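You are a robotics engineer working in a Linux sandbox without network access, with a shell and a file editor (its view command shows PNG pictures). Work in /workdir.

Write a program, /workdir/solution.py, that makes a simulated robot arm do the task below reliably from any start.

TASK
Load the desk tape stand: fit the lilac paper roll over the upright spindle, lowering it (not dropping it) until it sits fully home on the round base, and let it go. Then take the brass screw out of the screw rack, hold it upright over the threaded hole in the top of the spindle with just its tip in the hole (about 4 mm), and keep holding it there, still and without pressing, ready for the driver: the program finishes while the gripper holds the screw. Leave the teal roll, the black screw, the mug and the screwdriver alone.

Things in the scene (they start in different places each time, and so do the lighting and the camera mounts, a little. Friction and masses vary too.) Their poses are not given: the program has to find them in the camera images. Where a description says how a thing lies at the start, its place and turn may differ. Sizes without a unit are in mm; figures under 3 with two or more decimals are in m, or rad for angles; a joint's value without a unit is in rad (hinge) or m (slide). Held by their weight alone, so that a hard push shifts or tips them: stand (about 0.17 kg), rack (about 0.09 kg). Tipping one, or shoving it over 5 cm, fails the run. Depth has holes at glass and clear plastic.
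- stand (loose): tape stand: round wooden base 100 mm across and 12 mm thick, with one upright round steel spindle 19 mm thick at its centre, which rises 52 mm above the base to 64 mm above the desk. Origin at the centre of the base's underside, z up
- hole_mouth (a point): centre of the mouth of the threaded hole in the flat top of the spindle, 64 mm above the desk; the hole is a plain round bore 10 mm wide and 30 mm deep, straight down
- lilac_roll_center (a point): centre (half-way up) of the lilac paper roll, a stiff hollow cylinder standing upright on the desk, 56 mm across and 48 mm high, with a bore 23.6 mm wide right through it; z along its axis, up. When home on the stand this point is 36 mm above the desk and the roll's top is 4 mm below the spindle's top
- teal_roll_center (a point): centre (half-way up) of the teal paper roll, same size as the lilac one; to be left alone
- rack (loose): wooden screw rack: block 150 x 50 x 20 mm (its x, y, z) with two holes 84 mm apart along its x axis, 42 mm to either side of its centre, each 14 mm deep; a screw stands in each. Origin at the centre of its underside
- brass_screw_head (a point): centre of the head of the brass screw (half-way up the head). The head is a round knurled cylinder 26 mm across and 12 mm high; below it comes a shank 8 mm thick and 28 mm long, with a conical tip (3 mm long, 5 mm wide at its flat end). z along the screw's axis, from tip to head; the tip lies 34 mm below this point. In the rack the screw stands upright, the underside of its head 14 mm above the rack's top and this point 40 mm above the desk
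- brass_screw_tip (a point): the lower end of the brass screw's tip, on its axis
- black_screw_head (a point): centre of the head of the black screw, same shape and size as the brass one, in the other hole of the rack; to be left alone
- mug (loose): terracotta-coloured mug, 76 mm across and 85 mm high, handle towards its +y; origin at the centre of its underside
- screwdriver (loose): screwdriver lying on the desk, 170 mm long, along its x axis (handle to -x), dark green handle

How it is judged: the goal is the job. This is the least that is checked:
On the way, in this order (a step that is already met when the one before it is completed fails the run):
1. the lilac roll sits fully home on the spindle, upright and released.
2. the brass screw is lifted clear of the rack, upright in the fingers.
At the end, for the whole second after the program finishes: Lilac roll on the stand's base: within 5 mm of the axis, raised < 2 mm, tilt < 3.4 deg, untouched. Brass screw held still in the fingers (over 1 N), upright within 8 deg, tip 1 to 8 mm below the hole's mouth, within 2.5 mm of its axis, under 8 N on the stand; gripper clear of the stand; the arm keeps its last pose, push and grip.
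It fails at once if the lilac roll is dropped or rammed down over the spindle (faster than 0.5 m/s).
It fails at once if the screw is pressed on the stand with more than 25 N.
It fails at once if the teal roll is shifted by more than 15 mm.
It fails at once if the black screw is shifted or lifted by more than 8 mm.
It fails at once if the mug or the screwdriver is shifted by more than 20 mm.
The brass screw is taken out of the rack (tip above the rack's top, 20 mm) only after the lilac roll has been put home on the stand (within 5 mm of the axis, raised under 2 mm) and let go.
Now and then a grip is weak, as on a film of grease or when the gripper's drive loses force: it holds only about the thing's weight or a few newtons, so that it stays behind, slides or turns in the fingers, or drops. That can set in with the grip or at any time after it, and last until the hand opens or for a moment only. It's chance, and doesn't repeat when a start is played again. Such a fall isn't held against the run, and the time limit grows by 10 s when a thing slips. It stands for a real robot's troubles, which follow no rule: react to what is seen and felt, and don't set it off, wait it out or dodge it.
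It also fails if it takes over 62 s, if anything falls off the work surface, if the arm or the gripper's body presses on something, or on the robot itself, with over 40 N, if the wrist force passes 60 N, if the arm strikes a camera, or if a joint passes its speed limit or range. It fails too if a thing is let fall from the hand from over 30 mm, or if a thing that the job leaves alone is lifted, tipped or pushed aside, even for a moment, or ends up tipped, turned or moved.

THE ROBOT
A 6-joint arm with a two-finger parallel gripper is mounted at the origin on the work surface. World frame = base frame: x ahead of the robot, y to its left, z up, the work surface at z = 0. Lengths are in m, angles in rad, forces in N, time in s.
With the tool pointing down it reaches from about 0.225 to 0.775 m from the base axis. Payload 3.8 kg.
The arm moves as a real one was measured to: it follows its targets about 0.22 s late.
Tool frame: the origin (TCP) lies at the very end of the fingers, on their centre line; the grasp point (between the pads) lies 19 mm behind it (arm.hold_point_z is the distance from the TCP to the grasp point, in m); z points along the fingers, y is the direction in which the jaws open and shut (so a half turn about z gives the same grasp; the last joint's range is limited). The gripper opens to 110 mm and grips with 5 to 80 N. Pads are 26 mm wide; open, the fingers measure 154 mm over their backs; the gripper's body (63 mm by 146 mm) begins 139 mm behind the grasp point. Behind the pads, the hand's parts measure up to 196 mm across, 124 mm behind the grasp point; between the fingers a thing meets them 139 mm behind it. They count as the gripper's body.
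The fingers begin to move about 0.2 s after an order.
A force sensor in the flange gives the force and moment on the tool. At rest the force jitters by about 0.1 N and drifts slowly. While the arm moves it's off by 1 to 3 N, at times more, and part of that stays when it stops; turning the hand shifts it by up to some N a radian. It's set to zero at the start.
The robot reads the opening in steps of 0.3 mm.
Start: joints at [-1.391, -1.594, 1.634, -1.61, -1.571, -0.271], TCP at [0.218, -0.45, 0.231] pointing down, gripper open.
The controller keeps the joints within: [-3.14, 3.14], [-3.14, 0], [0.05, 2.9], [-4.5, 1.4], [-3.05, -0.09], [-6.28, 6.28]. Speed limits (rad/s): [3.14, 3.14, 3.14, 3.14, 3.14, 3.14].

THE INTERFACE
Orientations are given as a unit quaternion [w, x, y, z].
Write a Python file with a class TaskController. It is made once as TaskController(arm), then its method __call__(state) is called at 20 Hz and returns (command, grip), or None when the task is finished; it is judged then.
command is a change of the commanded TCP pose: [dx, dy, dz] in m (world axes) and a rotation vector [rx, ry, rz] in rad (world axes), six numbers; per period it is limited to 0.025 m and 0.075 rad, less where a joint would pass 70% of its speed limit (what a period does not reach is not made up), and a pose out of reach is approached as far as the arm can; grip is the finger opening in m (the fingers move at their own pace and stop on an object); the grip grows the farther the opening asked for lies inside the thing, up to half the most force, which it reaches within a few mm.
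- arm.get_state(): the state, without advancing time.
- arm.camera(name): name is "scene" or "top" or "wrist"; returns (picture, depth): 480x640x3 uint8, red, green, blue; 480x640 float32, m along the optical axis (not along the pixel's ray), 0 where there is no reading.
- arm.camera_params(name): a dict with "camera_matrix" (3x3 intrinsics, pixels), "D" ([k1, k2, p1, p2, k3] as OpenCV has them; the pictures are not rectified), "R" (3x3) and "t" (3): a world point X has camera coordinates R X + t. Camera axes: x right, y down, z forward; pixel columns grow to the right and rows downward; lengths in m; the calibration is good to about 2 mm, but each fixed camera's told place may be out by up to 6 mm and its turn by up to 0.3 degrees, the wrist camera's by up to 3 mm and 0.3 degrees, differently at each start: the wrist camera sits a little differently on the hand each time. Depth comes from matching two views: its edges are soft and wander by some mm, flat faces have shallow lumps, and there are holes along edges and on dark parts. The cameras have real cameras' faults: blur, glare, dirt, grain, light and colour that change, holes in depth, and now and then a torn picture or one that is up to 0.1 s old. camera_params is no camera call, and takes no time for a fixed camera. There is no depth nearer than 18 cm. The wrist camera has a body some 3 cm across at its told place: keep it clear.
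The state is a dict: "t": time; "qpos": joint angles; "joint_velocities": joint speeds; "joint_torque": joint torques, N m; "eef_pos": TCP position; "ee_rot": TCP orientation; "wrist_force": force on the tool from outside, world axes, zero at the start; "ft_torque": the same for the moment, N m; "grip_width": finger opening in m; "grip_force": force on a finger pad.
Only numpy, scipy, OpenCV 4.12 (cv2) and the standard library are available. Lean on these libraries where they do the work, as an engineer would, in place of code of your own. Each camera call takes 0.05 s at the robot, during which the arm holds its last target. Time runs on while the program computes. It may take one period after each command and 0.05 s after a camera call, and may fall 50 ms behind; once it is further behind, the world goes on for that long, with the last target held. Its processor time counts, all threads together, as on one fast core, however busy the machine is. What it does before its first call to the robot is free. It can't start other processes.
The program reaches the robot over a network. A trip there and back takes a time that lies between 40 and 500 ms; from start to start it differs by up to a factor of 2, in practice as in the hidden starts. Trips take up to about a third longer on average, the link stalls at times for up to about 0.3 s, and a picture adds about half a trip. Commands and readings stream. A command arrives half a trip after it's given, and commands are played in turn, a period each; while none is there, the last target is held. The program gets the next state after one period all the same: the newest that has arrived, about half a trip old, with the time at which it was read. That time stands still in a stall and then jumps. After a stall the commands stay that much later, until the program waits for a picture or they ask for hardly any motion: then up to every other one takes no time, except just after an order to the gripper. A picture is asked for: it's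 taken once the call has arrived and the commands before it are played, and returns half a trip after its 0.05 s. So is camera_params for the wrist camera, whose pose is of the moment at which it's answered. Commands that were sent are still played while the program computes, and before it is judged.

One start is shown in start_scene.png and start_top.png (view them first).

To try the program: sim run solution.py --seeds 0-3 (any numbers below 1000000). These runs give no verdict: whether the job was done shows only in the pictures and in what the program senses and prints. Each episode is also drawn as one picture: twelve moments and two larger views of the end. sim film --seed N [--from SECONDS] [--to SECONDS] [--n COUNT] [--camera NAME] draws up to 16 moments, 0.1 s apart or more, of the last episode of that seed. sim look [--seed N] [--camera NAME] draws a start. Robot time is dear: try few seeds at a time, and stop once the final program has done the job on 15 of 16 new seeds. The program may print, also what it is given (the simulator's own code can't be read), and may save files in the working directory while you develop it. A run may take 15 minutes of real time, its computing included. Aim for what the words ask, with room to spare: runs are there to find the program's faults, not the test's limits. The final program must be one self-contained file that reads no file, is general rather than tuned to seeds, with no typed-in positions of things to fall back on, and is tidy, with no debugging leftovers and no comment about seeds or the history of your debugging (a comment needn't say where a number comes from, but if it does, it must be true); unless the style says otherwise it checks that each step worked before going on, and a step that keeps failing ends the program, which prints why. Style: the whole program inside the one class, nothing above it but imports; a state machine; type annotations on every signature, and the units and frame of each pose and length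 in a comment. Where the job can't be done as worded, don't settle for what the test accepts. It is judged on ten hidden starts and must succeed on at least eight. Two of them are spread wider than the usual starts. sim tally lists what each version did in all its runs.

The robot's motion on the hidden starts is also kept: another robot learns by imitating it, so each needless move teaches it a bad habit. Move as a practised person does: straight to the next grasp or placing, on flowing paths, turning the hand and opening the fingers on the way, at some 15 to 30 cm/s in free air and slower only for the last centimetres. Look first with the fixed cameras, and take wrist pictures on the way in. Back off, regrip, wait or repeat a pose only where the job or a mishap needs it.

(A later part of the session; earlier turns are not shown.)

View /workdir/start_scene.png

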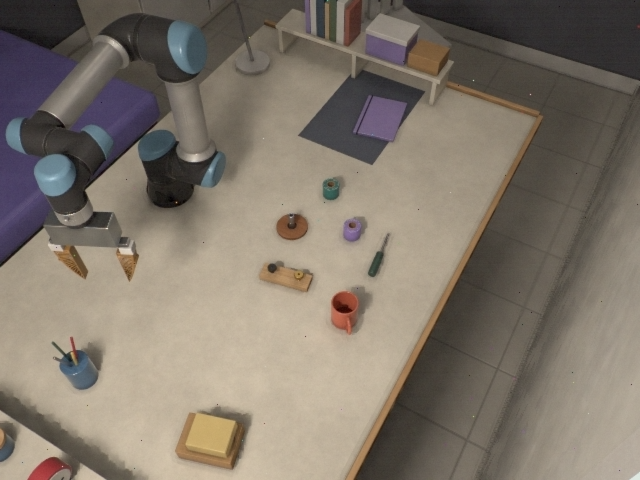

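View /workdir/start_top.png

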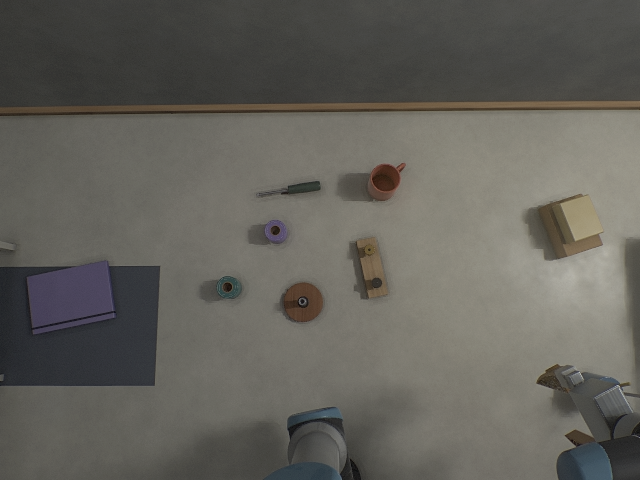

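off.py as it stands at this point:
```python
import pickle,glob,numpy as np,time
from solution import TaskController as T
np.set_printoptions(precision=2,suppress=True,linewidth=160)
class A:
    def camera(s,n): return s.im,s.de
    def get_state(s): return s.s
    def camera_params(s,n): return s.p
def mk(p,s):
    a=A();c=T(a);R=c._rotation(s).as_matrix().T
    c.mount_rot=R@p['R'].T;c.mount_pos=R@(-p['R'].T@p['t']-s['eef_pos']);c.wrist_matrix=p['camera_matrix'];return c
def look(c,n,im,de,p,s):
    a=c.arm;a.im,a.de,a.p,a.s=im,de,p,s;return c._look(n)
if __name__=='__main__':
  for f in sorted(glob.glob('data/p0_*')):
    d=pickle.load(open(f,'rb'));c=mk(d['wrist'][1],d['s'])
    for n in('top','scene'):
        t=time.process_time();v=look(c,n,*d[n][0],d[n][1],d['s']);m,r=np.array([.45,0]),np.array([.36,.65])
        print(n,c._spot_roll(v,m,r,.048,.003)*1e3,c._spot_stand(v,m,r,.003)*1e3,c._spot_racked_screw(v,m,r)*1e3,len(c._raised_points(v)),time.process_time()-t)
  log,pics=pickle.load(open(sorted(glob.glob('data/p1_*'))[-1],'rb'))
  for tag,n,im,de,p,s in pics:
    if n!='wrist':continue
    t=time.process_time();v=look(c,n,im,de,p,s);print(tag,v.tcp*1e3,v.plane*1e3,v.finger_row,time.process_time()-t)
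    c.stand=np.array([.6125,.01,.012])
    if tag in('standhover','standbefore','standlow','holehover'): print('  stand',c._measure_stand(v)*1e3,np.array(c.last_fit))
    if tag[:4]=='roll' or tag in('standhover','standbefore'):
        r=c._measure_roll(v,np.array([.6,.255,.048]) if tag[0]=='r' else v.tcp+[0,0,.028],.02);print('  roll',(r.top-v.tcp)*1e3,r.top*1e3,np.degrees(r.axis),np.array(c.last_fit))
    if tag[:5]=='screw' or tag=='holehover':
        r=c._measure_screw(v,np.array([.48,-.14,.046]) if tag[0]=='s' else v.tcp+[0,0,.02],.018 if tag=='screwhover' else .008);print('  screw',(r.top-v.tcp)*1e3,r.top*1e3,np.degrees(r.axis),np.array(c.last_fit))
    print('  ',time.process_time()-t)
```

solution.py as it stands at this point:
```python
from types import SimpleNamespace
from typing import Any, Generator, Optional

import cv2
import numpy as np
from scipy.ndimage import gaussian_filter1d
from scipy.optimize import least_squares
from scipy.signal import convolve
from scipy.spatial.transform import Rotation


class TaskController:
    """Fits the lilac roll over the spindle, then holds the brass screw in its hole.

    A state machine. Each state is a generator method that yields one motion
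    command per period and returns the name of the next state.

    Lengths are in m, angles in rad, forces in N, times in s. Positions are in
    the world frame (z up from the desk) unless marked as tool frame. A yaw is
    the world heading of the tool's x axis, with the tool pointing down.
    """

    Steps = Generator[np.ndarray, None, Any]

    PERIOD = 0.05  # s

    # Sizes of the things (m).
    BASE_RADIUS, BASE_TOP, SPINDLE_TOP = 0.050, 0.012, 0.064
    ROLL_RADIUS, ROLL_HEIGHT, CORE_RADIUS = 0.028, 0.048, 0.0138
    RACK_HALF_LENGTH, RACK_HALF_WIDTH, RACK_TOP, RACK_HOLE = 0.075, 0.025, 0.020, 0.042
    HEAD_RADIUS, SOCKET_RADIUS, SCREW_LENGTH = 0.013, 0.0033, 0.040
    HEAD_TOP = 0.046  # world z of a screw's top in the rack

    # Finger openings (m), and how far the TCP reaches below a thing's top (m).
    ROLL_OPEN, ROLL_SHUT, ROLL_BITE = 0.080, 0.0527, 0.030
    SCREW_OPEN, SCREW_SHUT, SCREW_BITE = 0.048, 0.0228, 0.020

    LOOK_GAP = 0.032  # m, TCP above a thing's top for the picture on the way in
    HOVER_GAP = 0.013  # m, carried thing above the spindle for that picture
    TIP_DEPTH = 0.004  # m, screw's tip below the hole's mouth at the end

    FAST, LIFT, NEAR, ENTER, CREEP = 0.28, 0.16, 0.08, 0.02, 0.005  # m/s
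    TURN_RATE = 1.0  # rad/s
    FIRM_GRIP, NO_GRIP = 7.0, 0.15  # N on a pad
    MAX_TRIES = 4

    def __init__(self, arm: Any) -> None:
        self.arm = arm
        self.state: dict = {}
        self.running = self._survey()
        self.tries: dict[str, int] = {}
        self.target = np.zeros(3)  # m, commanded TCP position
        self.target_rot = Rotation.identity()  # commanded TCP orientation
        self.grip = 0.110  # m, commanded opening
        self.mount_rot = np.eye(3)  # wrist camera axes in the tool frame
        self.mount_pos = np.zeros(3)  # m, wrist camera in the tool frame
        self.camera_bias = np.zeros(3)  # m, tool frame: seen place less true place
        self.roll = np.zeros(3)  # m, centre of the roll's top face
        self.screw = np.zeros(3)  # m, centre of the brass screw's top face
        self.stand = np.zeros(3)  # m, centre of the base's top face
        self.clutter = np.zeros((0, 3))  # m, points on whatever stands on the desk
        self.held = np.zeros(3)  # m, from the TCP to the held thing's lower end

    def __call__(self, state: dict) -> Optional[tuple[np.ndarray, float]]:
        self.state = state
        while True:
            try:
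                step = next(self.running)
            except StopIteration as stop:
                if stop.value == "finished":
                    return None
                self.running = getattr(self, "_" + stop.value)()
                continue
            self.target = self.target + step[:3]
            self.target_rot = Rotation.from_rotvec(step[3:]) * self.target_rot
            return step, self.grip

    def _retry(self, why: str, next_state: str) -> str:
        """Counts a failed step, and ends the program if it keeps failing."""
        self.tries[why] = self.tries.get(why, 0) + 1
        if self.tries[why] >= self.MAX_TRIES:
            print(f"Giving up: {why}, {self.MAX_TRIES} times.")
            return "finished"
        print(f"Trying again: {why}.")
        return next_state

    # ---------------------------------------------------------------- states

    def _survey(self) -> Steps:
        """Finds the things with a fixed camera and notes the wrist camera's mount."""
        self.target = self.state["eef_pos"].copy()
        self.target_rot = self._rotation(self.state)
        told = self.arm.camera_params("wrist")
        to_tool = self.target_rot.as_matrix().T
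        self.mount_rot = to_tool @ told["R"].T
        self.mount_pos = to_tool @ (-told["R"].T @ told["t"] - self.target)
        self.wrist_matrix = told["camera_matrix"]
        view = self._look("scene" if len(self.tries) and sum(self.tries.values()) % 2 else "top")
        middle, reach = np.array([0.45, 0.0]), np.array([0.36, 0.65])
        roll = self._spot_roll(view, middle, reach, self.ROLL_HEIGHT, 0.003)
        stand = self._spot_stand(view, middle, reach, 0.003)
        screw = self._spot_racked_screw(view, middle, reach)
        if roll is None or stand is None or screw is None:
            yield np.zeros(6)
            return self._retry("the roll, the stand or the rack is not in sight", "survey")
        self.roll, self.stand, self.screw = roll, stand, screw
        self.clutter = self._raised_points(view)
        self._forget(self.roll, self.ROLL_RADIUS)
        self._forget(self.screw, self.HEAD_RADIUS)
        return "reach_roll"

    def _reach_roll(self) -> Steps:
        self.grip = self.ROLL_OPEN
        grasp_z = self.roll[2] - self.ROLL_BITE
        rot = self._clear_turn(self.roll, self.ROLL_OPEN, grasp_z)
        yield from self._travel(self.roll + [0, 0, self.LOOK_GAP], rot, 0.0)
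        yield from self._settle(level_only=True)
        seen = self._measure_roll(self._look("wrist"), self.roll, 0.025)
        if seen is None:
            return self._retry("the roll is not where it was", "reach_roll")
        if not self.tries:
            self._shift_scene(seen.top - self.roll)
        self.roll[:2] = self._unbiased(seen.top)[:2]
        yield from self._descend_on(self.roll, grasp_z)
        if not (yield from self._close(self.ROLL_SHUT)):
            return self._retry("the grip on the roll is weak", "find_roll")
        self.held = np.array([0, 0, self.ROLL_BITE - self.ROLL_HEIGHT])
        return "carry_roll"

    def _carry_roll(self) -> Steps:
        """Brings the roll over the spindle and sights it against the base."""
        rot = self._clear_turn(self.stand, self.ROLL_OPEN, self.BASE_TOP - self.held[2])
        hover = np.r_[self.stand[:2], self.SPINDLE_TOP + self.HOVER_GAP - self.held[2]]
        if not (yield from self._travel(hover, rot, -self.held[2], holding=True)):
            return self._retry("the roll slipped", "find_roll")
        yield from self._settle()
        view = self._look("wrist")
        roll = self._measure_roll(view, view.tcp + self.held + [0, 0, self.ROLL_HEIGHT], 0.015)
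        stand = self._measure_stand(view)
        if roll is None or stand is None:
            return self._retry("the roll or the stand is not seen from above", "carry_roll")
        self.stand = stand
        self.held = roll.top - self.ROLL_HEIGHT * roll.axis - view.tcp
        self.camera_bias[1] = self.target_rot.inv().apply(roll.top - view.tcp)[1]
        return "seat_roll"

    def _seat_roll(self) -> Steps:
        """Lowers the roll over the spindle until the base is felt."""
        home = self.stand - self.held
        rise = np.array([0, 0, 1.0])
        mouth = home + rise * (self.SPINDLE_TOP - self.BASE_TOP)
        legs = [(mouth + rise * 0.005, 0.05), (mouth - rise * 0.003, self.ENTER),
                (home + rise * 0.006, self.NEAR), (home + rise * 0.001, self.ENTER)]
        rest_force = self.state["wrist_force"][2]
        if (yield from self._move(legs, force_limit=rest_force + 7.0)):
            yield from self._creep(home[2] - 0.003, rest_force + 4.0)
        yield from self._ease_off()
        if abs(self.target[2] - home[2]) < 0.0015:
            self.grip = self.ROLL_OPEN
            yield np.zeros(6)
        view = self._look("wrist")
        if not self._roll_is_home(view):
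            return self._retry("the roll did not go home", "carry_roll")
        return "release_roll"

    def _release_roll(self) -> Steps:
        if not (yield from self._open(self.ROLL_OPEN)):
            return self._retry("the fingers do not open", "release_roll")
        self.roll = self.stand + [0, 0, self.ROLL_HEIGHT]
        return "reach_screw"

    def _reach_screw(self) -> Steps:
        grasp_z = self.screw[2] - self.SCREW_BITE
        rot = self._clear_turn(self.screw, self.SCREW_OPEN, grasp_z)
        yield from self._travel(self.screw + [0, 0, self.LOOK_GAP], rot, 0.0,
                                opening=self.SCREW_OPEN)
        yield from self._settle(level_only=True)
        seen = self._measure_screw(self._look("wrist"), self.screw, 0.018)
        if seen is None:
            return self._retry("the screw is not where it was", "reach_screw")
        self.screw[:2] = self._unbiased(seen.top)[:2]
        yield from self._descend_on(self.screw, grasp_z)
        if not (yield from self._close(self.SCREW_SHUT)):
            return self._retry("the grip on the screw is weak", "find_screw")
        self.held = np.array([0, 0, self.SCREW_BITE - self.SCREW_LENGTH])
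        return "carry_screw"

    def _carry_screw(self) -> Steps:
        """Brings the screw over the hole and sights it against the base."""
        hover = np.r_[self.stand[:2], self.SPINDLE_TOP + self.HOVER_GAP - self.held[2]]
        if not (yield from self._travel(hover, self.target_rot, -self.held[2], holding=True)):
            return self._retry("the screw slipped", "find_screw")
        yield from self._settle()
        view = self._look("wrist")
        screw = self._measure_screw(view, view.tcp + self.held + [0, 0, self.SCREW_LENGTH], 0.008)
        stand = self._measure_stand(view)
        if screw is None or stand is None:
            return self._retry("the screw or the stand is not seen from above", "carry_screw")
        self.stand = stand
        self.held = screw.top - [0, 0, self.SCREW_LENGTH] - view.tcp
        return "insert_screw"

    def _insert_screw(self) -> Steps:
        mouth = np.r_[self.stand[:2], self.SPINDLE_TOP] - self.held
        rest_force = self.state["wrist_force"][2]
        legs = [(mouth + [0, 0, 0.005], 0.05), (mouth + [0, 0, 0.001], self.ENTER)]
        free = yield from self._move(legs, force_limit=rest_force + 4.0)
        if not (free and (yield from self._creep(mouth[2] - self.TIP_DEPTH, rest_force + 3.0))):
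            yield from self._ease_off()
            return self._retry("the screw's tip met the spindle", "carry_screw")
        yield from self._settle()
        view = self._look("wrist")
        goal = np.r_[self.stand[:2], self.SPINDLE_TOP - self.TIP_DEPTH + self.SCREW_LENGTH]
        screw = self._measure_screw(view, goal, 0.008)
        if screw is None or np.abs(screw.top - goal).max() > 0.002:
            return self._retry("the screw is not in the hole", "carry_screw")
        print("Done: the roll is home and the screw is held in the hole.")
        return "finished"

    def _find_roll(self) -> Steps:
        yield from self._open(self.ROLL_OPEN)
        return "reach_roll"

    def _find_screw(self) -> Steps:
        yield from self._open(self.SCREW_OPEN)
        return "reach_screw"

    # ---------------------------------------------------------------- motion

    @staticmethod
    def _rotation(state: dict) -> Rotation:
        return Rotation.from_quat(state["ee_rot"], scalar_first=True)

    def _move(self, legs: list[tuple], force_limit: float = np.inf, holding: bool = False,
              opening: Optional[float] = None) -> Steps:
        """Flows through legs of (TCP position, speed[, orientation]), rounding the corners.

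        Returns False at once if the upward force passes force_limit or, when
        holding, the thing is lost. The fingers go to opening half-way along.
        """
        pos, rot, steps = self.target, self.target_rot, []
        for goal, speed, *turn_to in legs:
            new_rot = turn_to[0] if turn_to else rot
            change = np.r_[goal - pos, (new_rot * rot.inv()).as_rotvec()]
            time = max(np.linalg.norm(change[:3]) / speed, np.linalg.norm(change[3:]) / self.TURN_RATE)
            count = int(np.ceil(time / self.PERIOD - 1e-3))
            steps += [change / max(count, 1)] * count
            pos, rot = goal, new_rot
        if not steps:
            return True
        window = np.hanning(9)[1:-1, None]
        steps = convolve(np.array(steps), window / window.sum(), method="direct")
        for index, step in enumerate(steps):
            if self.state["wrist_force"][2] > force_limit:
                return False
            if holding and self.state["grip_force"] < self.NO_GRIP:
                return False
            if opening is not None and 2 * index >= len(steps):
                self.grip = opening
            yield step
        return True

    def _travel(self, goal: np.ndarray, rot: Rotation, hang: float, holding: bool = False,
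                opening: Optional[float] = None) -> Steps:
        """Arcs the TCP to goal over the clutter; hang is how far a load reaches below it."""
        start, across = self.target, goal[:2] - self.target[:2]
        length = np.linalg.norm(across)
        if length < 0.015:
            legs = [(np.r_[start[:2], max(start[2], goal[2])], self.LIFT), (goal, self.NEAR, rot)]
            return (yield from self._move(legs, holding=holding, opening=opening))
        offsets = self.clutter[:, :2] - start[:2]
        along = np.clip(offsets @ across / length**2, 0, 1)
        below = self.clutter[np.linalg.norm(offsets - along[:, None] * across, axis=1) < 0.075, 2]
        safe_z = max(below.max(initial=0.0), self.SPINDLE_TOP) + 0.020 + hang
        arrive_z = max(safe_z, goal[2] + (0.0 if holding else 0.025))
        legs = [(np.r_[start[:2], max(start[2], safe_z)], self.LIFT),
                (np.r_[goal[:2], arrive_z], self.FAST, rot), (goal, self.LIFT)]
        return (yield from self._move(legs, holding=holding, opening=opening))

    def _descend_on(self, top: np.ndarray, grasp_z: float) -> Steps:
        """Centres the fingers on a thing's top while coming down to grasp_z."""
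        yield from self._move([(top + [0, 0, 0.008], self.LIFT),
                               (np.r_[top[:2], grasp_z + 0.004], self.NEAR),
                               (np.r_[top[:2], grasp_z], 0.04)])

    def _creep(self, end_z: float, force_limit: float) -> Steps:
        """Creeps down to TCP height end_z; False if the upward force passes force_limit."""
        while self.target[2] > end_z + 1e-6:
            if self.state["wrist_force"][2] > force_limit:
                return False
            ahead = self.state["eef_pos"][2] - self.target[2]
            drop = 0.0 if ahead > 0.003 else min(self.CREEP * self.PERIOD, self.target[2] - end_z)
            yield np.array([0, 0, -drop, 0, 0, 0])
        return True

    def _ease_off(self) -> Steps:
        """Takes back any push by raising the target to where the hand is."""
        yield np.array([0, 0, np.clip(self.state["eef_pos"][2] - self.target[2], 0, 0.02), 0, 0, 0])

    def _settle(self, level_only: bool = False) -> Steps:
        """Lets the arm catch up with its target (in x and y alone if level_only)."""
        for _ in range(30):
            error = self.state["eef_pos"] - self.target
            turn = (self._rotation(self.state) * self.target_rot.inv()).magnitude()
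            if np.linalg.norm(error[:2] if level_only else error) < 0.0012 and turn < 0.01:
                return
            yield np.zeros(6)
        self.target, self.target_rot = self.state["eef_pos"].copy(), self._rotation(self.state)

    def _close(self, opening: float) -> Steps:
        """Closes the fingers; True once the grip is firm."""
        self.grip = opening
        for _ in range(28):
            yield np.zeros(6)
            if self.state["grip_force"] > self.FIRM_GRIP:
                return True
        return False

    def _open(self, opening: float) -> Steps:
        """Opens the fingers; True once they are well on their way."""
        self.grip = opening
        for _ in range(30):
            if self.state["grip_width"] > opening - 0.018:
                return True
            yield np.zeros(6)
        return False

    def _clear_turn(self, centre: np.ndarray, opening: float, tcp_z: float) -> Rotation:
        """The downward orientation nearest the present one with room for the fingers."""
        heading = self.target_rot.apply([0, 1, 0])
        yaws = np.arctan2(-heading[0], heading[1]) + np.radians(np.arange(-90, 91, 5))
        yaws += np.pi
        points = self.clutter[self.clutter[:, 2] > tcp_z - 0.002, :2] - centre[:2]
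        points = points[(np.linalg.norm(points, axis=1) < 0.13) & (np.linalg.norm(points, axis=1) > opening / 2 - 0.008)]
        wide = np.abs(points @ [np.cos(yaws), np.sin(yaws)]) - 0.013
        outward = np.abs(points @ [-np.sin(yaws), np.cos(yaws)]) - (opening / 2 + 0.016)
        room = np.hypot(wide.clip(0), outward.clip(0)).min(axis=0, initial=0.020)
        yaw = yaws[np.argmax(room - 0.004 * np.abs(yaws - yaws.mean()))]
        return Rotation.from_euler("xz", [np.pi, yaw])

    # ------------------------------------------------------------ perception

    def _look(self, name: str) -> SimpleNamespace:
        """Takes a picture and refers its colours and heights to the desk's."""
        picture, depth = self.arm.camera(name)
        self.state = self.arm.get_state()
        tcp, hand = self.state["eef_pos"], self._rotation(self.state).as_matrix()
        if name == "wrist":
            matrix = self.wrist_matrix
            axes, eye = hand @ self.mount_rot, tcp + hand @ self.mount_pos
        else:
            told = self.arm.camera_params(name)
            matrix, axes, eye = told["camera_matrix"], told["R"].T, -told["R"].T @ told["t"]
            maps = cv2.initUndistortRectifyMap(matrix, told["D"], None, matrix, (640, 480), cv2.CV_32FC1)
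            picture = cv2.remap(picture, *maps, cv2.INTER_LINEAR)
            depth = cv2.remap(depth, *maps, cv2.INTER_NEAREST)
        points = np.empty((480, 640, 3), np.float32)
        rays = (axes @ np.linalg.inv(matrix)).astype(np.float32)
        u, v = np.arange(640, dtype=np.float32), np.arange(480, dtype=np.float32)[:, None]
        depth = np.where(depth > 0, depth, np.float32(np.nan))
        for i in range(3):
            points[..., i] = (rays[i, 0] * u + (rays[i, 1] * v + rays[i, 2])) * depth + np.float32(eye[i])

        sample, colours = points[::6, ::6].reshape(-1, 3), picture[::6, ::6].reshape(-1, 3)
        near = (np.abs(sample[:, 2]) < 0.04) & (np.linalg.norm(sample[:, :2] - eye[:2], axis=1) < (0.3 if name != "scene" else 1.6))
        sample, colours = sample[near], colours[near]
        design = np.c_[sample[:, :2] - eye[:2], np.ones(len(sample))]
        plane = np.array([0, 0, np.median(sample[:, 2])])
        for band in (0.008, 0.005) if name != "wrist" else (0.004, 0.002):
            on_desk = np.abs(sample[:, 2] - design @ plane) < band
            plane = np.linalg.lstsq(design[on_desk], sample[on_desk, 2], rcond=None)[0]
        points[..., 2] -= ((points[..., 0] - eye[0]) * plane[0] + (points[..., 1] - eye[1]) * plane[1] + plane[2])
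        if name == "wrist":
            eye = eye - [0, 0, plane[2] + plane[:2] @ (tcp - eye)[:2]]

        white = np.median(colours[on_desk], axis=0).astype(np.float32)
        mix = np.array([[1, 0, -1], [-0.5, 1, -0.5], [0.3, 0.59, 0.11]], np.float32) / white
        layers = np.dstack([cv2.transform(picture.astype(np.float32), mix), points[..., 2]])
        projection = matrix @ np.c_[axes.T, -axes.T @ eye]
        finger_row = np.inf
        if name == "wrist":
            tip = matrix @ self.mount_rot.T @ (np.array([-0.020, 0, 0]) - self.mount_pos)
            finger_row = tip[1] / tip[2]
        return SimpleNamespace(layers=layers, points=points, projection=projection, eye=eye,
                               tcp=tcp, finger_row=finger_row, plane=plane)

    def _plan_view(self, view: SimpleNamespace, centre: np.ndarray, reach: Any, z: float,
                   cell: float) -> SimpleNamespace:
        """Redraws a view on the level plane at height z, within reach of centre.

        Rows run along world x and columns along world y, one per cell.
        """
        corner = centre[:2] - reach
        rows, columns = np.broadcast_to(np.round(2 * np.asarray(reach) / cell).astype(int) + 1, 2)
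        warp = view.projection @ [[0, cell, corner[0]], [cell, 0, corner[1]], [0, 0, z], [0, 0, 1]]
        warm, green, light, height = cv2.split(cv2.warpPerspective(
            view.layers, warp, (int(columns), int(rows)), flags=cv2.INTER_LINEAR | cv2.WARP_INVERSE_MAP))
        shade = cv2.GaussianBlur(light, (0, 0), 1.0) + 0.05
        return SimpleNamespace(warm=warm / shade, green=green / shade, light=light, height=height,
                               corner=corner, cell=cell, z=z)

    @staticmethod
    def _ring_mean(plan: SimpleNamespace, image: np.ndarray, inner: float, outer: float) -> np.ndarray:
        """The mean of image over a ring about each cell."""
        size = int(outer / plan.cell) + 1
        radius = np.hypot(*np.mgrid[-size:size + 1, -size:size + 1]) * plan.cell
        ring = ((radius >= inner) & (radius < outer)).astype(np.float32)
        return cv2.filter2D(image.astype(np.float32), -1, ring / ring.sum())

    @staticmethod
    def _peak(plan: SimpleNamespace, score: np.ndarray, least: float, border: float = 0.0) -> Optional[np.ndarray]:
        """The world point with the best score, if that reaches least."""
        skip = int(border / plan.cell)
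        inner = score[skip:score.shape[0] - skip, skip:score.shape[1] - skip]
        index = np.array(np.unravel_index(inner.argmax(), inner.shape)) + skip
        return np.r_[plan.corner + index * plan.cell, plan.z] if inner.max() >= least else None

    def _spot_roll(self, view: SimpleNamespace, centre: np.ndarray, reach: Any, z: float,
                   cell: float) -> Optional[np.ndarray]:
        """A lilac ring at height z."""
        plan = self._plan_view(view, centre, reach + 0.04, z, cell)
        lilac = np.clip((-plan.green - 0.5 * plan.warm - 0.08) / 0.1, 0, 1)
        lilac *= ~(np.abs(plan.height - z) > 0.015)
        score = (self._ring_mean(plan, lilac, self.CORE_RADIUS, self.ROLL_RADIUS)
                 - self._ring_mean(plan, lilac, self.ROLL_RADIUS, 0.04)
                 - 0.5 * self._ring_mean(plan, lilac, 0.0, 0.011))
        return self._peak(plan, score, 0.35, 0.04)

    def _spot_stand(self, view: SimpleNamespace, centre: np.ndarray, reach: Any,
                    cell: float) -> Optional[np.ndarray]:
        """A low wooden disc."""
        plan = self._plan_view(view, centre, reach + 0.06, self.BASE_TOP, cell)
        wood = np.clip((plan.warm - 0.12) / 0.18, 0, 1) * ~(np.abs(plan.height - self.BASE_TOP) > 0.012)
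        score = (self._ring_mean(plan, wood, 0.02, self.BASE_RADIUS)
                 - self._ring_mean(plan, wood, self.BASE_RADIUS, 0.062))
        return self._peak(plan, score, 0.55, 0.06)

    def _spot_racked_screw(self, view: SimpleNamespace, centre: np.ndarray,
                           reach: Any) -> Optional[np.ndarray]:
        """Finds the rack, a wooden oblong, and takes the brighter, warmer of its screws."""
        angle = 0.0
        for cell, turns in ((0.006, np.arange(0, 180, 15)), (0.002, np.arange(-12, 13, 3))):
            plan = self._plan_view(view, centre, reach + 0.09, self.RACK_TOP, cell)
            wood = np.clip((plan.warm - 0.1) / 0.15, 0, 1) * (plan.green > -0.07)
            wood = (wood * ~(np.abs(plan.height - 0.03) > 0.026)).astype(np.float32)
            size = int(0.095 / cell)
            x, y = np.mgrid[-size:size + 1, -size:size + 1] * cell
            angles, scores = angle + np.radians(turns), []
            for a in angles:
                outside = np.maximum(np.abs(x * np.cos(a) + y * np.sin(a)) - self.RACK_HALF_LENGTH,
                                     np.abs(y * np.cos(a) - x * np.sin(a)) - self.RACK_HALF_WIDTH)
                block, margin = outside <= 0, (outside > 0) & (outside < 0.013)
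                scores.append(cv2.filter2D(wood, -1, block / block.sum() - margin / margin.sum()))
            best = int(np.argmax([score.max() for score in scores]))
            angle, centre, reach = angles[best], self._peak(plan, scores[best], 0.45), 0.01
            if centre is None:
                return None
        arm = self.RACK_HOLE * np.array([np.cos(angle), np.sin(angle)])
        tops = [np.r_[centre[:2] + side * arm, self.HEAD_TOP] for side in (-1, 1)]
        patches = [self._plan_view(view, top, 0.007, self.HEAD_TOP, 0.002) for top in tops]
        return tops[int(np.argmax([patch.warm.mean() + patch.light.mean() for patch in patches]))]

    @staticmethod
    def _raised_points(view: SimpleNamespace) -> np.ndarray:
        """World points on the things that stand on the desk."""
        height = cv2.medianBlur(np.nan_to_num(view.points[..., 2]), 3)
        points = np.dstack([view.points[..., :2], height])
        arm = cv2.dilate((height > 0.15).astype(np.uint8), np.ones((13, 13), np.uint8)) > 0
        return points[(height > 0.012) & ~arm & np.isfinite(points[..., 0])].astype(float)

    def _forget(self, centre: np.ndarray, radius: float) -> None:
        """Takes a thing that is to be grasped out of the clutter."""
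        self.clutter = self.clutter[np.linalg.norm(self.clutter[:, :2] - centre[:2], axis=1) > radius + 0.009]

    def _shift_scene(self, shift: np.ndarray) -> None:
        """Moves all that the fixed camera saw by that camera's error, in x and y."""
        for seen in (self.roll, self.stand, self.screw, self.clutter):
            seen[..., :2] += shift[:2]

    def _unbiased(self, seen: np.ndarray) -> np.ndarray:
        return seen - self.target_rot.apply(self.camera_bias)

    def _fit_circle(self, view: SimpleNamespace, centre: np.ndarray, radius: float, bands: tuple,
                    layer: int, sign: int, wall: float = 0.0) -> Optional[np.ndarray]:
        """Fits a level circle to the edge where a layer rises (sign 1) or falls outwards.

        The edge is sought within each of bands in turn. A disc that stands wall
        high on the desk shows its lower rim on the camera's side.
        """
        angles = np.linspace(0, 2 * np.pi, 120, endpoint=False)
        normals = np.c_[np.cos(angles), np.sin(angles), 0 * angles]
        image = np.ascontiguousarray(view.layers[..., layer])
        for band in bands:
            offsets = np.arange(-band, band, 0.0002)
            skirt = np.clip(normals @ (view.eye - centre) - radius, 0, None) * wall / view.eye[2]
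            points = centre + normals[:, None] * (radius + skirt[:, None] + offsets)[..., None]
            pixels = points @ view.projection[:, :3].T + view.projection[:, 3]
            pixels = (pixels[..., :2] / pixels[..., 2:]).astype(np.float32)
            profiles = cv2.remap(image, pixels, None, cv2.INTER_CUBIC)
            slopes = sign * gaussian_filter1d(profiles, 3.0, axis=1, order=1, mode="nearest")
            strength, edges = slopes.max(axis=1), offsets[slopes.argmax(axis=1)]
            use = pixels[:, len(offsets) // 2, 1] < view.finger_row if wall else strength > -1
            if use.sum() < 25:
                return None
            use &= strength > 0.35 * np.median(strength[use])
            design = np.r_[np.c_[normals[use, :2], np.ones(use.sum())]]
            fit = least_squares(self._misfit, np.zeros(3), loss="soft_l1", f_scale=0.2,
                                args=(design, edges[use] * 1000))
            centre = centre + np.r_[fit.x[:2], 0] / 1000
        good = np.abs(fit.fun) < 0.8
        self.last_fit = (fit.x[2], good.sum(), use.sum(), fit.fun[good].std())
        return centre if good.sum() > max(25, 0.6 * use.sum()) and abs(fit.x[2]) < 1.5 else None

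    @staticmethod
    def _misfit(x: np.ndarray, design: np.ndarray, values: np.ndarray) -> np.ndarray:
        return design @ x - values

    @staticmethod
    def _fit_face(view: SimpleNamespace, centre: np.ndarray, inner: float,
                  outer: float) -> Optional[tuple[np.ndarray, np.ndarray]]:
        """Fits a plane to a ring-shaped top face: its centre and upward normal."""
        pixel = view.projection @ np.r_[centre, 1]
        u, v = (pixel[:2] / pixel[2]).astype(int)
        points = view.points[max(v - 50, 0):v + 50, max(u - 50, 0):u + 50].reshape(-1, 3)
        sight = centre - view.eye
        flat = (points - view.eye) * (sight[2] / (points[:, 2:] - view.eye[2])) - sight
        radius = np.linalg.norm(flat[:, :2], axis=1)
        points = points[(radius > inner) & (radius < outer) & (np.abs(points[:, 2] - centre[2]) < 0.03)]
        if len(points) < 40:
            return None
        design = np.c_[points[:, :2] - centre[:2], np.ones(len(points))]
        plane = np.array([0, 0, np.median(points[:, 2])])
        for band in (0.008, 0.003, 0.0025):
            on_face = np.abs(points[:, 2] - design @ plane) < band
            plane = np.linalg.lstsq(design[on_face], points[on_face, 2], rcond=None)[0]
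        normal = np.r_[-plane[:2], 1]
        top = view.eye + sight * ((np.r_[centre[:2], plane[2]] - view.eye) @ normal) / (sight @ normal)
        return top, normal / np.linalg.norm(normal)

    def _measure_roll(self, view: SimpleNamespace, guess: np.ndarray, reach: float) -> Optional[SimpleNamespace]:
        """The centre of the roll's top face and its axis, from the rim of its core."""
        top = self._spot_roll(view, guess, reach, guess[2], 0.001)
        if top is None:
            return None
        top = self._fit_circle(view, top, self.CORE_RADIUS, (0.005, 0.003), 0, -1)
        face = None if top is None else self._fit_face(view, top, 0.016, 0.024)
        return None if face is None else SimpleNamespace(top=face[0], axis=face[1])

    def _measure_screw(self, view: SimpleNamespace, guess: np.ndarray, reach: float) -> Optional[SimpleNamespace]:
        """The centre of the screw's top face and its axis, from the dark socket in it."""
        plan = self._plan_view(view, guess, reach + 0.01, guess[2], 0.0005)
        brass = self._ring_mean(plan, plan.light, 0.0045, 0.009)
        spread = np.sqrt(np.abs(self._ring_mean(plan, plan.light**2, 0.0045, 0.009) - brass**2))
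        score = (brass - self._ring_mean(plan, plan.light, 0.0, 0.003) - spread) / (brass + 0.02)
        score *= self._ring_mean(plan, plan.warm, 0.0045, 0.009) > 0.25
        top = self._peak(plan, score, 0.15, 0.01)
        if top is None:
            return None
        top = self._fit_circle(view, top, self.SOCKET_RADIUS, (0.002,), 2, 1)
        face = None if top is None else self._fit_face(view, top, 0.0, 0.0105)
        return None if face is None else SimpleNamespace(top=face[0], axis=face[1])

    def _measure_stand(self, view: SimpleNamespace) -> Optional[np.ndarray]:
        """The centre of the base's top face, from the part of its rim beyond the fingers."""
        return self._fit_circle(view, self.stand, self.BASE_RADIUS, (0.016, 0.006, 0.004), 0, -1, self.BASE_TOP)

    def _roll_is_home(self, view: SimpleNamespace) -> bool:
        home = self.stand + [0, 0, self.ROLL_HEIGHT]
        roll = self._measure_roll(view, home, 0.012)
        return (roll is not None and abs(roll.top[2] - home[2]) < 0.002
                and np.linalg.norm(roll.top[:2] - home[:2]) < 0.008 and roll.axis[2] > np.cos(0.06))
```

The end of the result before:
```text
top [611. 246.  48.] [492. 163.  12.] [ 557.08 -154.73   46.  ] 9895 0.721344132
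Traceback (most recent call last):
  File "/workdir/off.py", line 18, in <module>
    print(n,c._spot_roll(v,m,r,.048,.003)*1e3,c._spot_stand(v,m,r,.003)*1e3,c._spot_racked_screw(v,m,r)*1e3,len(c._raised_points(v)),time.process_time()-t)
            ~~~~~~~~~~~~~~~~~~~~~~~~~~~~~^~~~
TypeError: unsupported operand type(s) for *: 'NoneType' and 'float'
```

```bash
cd /workdir; sed -i 's/^        self.arm = arm$/        cv2.setNumThreads(1)\n        self.arm = arm/' solution.py
python3 - <<'E'
s=open('off.py').read()
s=s.replace("if __name__","""_pk=T._peak
def pk(plan,score,least,border=0.):
    r=_pk(plan,score,-9,border);i=np.round((r[:2]-plan.corner)/plan.cell).astype(int);print('     peak %.2f/%.2f'%(score[i[0],i[1]],least),end='');return r
if __name__=='__main__': T._peak=staticmethod(pk)
if __name__""")
open('off.py','w').write(s)
E
OMP_NUM_THREADS=1 OPENBLAS_NUM_THREADS=1 python3 off.py
```

```text
     peak 0.87/0.35     peak 0.94/0.55     peak 0.83/0.45     peak 0.89/0.45top [611. 246.  48.] [492. 163.  12.] [ 557.08 -154.73   46.  ] 9895 0.4541256309999999
     peak 0.28/0.35     peak 0.80/0.55     peak 0.74/0.45     peak 0.78/0.45scene [617. 237.  48.] [501. 148.  12.] [ 567.08 -170.73   46.  ] 14042 0.487624928
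     peak 0.87/0.35     peak 0.94/0.55     peak 0.72/0.45     peak 0.85/0.45top [602. 255.  48.] [612.  10.  12.] [ 478.79 -143.05   46.  ] 9071 0.4684733030000001
     peak 0.48/0.35     peak 0.80/0.55     peak 0.62/0.45     peak 0.62/0.45scene [593. 264.  48.] [606.  16.  12.] [ 476.79 -145.05   46.  ] 14120 0.46103919400000004
rollhover [602.51 254.99  85.13] [-1.91  1.56  0.01] 239.56185438063937 0.11372971799999965
     peak 0.85/0.35  roll [ -6.74   2.59 -37.06] [595.76 257.59  48.07] [-0.22  0.09 57.3 ] [  0.21 108.   120.     0.25]
   0.1464979439999996
rollgrasp [596.51 256.49  20.03] [-2.07  1.68  0.11] 239.56185438063937 0.010321778000000226
     peak 0.88/0.35  roll [-1.1   0.68 27.96] [595.42 257.17  47.99] [-0.03  0.15 57.3 ] [  0.12 120.   120.     0.16]
   0.04117132899999998
standhover [612.42  10.02  94.92] [-1.79  1.53  0.09] 239.56185438063937 0.010057353000000102
  stand [606.67  11.66  12.  ] [-0.31 55.   56.    0.31]
     peak 0.86/0.35  roll [-1.13  0.75 28.04] [611.29  10.77 122.96] [ 0.13  0.22 57.3 ] [  0.1  120.   120.     0.15]
   0.05463500599999982
standbefore [590.05  46.36  94.93] [-1.91  1.21  0.05] 239.56185438063937 0.009749836000000123
  stand [606.47  11.72  12.  ] [-0.53 89.   92.    0.24]
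     peak 0.86/0.35  roll [-1.14  0.76 28.07] [588.91  47.11 123.  ] [-0.    0.08 57.3 ] [  0.12 120.   120.     0.13]
   0.054091775999999925
standlow [607.5   10.48  32.06] [-1.69  1.46  0.05] 239.56185438063937 0.010340381000000232
  stand [606.61  11.78  12.  ] [-0.11 47.   47.    0.2 ]
   0.022775746000000208
screwhover [ 479.96 -142.51   65.08] [-1.67  1.15 -0.09] 239.56185438063937 0.010346020000000067
     peak 0.57/0.15  screw [ -6.33   0.55 -19.01] [ 473.63 -141.96   46.07] [-0.1   1.4  57.28] [ -0.01 120.   120.     0.17]
   0.039515559999999894
screwlow [ 474.98 -143.52   27.03] [-1.71  1.04 -0.02] 239.56185438063937 0.010194035000000046
     peak 0.58/0.15  screw [-1.28  1.47 19.04] [ 473.7  -142.05   46.08] [ 0.    0.29 57.3 ] [ -0.02 120.   120.     0.11]
   0.03281958400000029
screwgrasp [ 475.03 -143.52   27.05] [-1.39  1.03  0.05] 239.56185438063937 0.009950785000000018
     peak 0.44/0.15  screw [-1.41  1.39 19.03] [ 473.62 -142.13   46.08] [ 0.94  0.63 57.28] [ -0.08 120.   120.     0.12]
   0.033169056999999835
holehover [607.41  10.43  94.97] [-1.7   1.41  0.09] 239.56185438063937 0.009450669000000023
  stand [606.85  11.64  12.  ] [-0.49 54.   58.    0.31]
     peak 0.40/0.15  screw [-1.37  1.4  19.  ] [606.04  11.83 113.97] [ 1.6   0.65 57.27] [ -0.11 120.   120.     0.11]
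   0.04612377200000006
```

```bash
cd /workdir; python3 - <<'E'
s=open('solution.py').read()
s=s.replace("""np.arctan2(-heading[0], heading[1]) + np.radians(np.arange(-90, 91, 5))
        yaws += np.pi
""","""np.arctan2(heading[0], -heading[1]) + np.radians(np.arange(-90, 91, 5))
""").replace("score, 0.35, 0.04)","score, 0.25, 0.04)")
open('solution.py','w').write(s)
E
cat solution.py devtail.py > dev.py; sim run dev.py --seeds 4-6
```

```text
seed 4: ran (21.02 s, 0.29 s of it while the program computed)
  peaks (forces smoothed over 0.04 s; joint_speed as a share of its limit): {'wrist_N': 8.26, 'joint_speed': 0.34}
  printed:
    0.00 _reach_roll [ 217.9 -450.   231.1] w 110.4 f 0.0
        _measure_roll (array([467.4, 249. ,  47.9]), array([-0. , -0.1])) tcp [464.  248.9  80.1] [-0.29, 120.0, 120.0, 0.18] plane [ 2.3  3.9 -1.7]
    5.80 _carry_roll [467.4 248.9  18.2] w 54.5 f 14.8
        _measure_roll (array([648. , 100. , 124.5]), array([ 0., -0.])) tcp [648.1 100.1  94.9] [-0.27, 120.0, 120.0, 0.16] plane [ 2.8  3.8 -1.5]
        _measure_stand [651.2  95.8  12. ] tcp [648.1 100.1  94.9] [-0.9, 57.0, 62.0, 0.37] plane [ 2.8  3.8 -1.5]
    7.95 _seat_roll [647.4 100.6  95.1] w 53.5 f 36.7
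        _measure_roll (array([651.3,  95.8,  60. ]), array([-0., -0.])) tcp [651.5  95.9  30.3] [-0.02, 120.0, 120.0, 0.14] plane [ 2.6  3.7 -1.5]
    10.47 _release_roll [651.4  95.9  30.3] w 53.5 f 36.8
    10.78 _reach_screw [651.4  95.9  30.4] w 69.7 f 0.0
        _measure_screw (array([ 557.6, -266.4,   45.9]), array([-0.7,  0.7])) tcp [ 557.7 -258.9   78.5] [0.11, 120.0, 120.0, 0.11] plane [ 1.   3.6 -2. ]
    14.81 _carry_screw [ 557.7 -266.4   26.2] w 23.2 f 11.1
        _measure_screw (array([651.1,  95.6, 116.8]), array([0.3, 0. ])) tcp [651.1  95.7  97.1] [0.1, 120.0, 120.0, 0.12] plane [ 0.9  3.9 -1.5]
        _measure_stand [651.   96.7  12. ] tcp [651.1  95.7  97.1] [-0.49, 52.0, 59.0, 0.37] plane [ 0.9  3.9 -1.5]
    17.51 _insert_screw [651.   95.   97.2] w 23.2 f 14.7
        _measure_screw (array([650.9,  96.7, 100.7]), array([ 0.2, -0.5])) tcp [650.9  96.8  80.6] [0.11, 120.0, 120.0, 0.09] plane [ 0.6  4.2 -1.8]
    Done: the roll is home and the screw is held in the hole.
    end [650.9  96.8  81.4] F [-0.2  0.5 -0. ] grip 14.7
    data/r_1799218065.1.pk
seed 5: ran (20.0 s, 0.38 s of it while the program computed)
  peaks (forces smoothed over 0.04 s; joint_speed as a share of its limit): {'wrist_N': 9.67, 'joint_speed': 0.23}
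  printed:
    0.00 _reach_roll [ 217.9 -450.1  231.1] w 110.4 f 0.0
        _measure_roll (array([511.1, 173.3,  48.1]), array([-0. , -0.1])) tcp [508.8 173.8  80.6] [0.03, 118.0, 120.0, 0.33] plane [-0.7  1.8 -1.5]
    5.64 _carry_roll [511.1 173.3  18.2] w 54.0 f 22.7
        _measure_roll (array([637.4,  47.8, 124.7]), array([ 0. , -0.1])) tcp [637.9  48.5  94.9] [-0.16, 120.0, 120.0, 0.2] plane [-0.3  1.4 -0.7]
        _measure_stand [637.7  47.   12. ] tcp [637.9  48.5  94.9] [-0.65, 55.0, 60.0, 0.39] plane [-0.3  1.4 -0.7]
    7.59 _seat_roll [637.4  48.9  95. ] w 53.5 f 33.9
        _measure_roll (array([638.1,  46.7,  60. ]), array([-0. ,  0.1])) tcp [638.5  47.6  30.3] [0.08, 120.0, 120.0, 0.17] plane [-0.8  1.6 -0.6]
    10.15 _release_roll [638.4  47.6  30.2] w 53.5 f 34.0
    10.48 _reach_screw [638.3  47.6  30.2] w 69.4 f 0.0
        _measure_screw (array([ 505.3, -229.7,   46.2]), array([ 0.3, -0.7])) tcp [ 504.6 -225.3   78.6] [0.16, 120.0, 120.0, 0.22] plane [ 0.1  0.8 -1.2]
    14.22 _carry_screw [ 505.8 -228.9   26.2] w 23.2 f 12.4
        _measure_screw (array([637.3,  46. , 117.3]), array([2.7, 1.2])) tcp [637.6  46.7  97. ] [0.28, 120.0, 120.0, 0.14] plane [-0.1  1.3 -0.7]
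        _measure_stand [638.9  47.1  12. ] tcp [637.6  46.7  97. ] [-0.99, 53.0, 60.0, 0.35] plane [-0.1  1.3 -0.7]
    16.62 _insert_screw [637.2  45.9  97.2] w 23.2 f 14.7
        _measure_screw (array([638.7,  47.1, 100.4]), array([1.6, 0.3])) tcp [639.1  47.7  80.2] [0.29, 120.0, 120.0, 0.15] plane [-0.4  1.5 -0.9]
    Done: the roll is home and the screw is held in the hole.
    end [639.1  47.8  80.9] F [-1.3 -1.6 -0.2] grip 14.7
    data/r_1799218063.6.pk
seed 6: ran (21.31 s, 0.45 s of it while the program computed)
  peaks (forces smoothed over 0.04 s; joint_speed as a share of its limit): {'wrist_N': 12.21, 'joint_speed': 0.31}
  printed:
    0.00 _reach_roll [ 217.8 -450.1  231.1] w 110.4 f 0.0
        _measure_roll (array([553.4, 355.2,  47.8]), array([0.2, 0.1])) tcp [550.9 350.9  80.2] [-0.26, 120.0, 120.0, 0.21] plane [2.8 4.7 2.6]
    6.47 _carry_roll [553.5 355.2  18.2] w 53.7 f 11.9
        _measure_roll (array([454.9, -45.6, 124.8]), array([-0.1,  0. ])) tcp [455.4 -45.5  94.9] [-0.38, 120.0, 120.0, 0.22] plane [3.4 3.7 2.9]
        _measure_stand [455.  -46.6  12. ] tcp [455.4 -45.5  94.9] [-0.09, 46.0, 58.0, 0.36] plane [3.4 3.7 2.9]
    9.28 _seat_roll [455.7 -44.8  95.2] w 53.2 f 18.1
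        _measure_roll (array([455. , -46.7,  59.9]), array([ 0., -0.])) tcp [455.8 -46.7  29.8] [-0.02, 120.0, 120.0, 0.18] plane [2.8 3.9 3. ]
    12.03 _release_roll [455.6 -46.6  29.8] w 53.2 f 18.2
    12.39 _reach_screw [455.5 -46.6  29.8] w 72.4 f 0.0
        _measure_screw (array([ 548.5, -150.9,   46.1]), array([-0.4,  0.2])) tcp [ 549.1 -145.7   78.4] [-0.01, 120.0, 120.0, 0.15] plane [3.6 3.4 2.6]
    15.82 _carry_screw [ 549.  -151.    26.3] w 23.5 f 7.7
        _measure_screw (array([454.2, -46.6, 116.8]), array([-0.1, -0.3])) tcp [455.1 -46.7  97. ] [-0.02, 120.0, 120.0, 0.14] plane [3.3 3.8 2.9]
        _measure_stand [455.2 -47.4  12. ] tcp [455.1 -46.7  97. ] [-0.44, 38.0, 57.0, 0.41] plane [3.3 3.8 2.9]
    17.77 _insert_screw [455.7 -47.4  97.4] w 23.2 f 14.7
        _measure_screw (array([455.2, -47.4, 100.3]), array([0.1, 0.4])) tcp [456.2 -47.5  80.5] [0.01, 120.0, 120.0, 0.16] plane [3.3 3.9 2.8]
    Done: the roll is home and the screw is held in the hole.
    end [456.2 -47.5  81.2] F [ 3.2 -2.6 -0.2] grip 14.7
    data/r_1799218061.9.pk
seed 4 drawn, picture: /workdir/pics/film_6_4.png
seed 5 drawn, picture: /workdir/pics/film_6_5.png
seed 6 drawn, picture: /workdir/pics/film_6_6.png
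3 run
```

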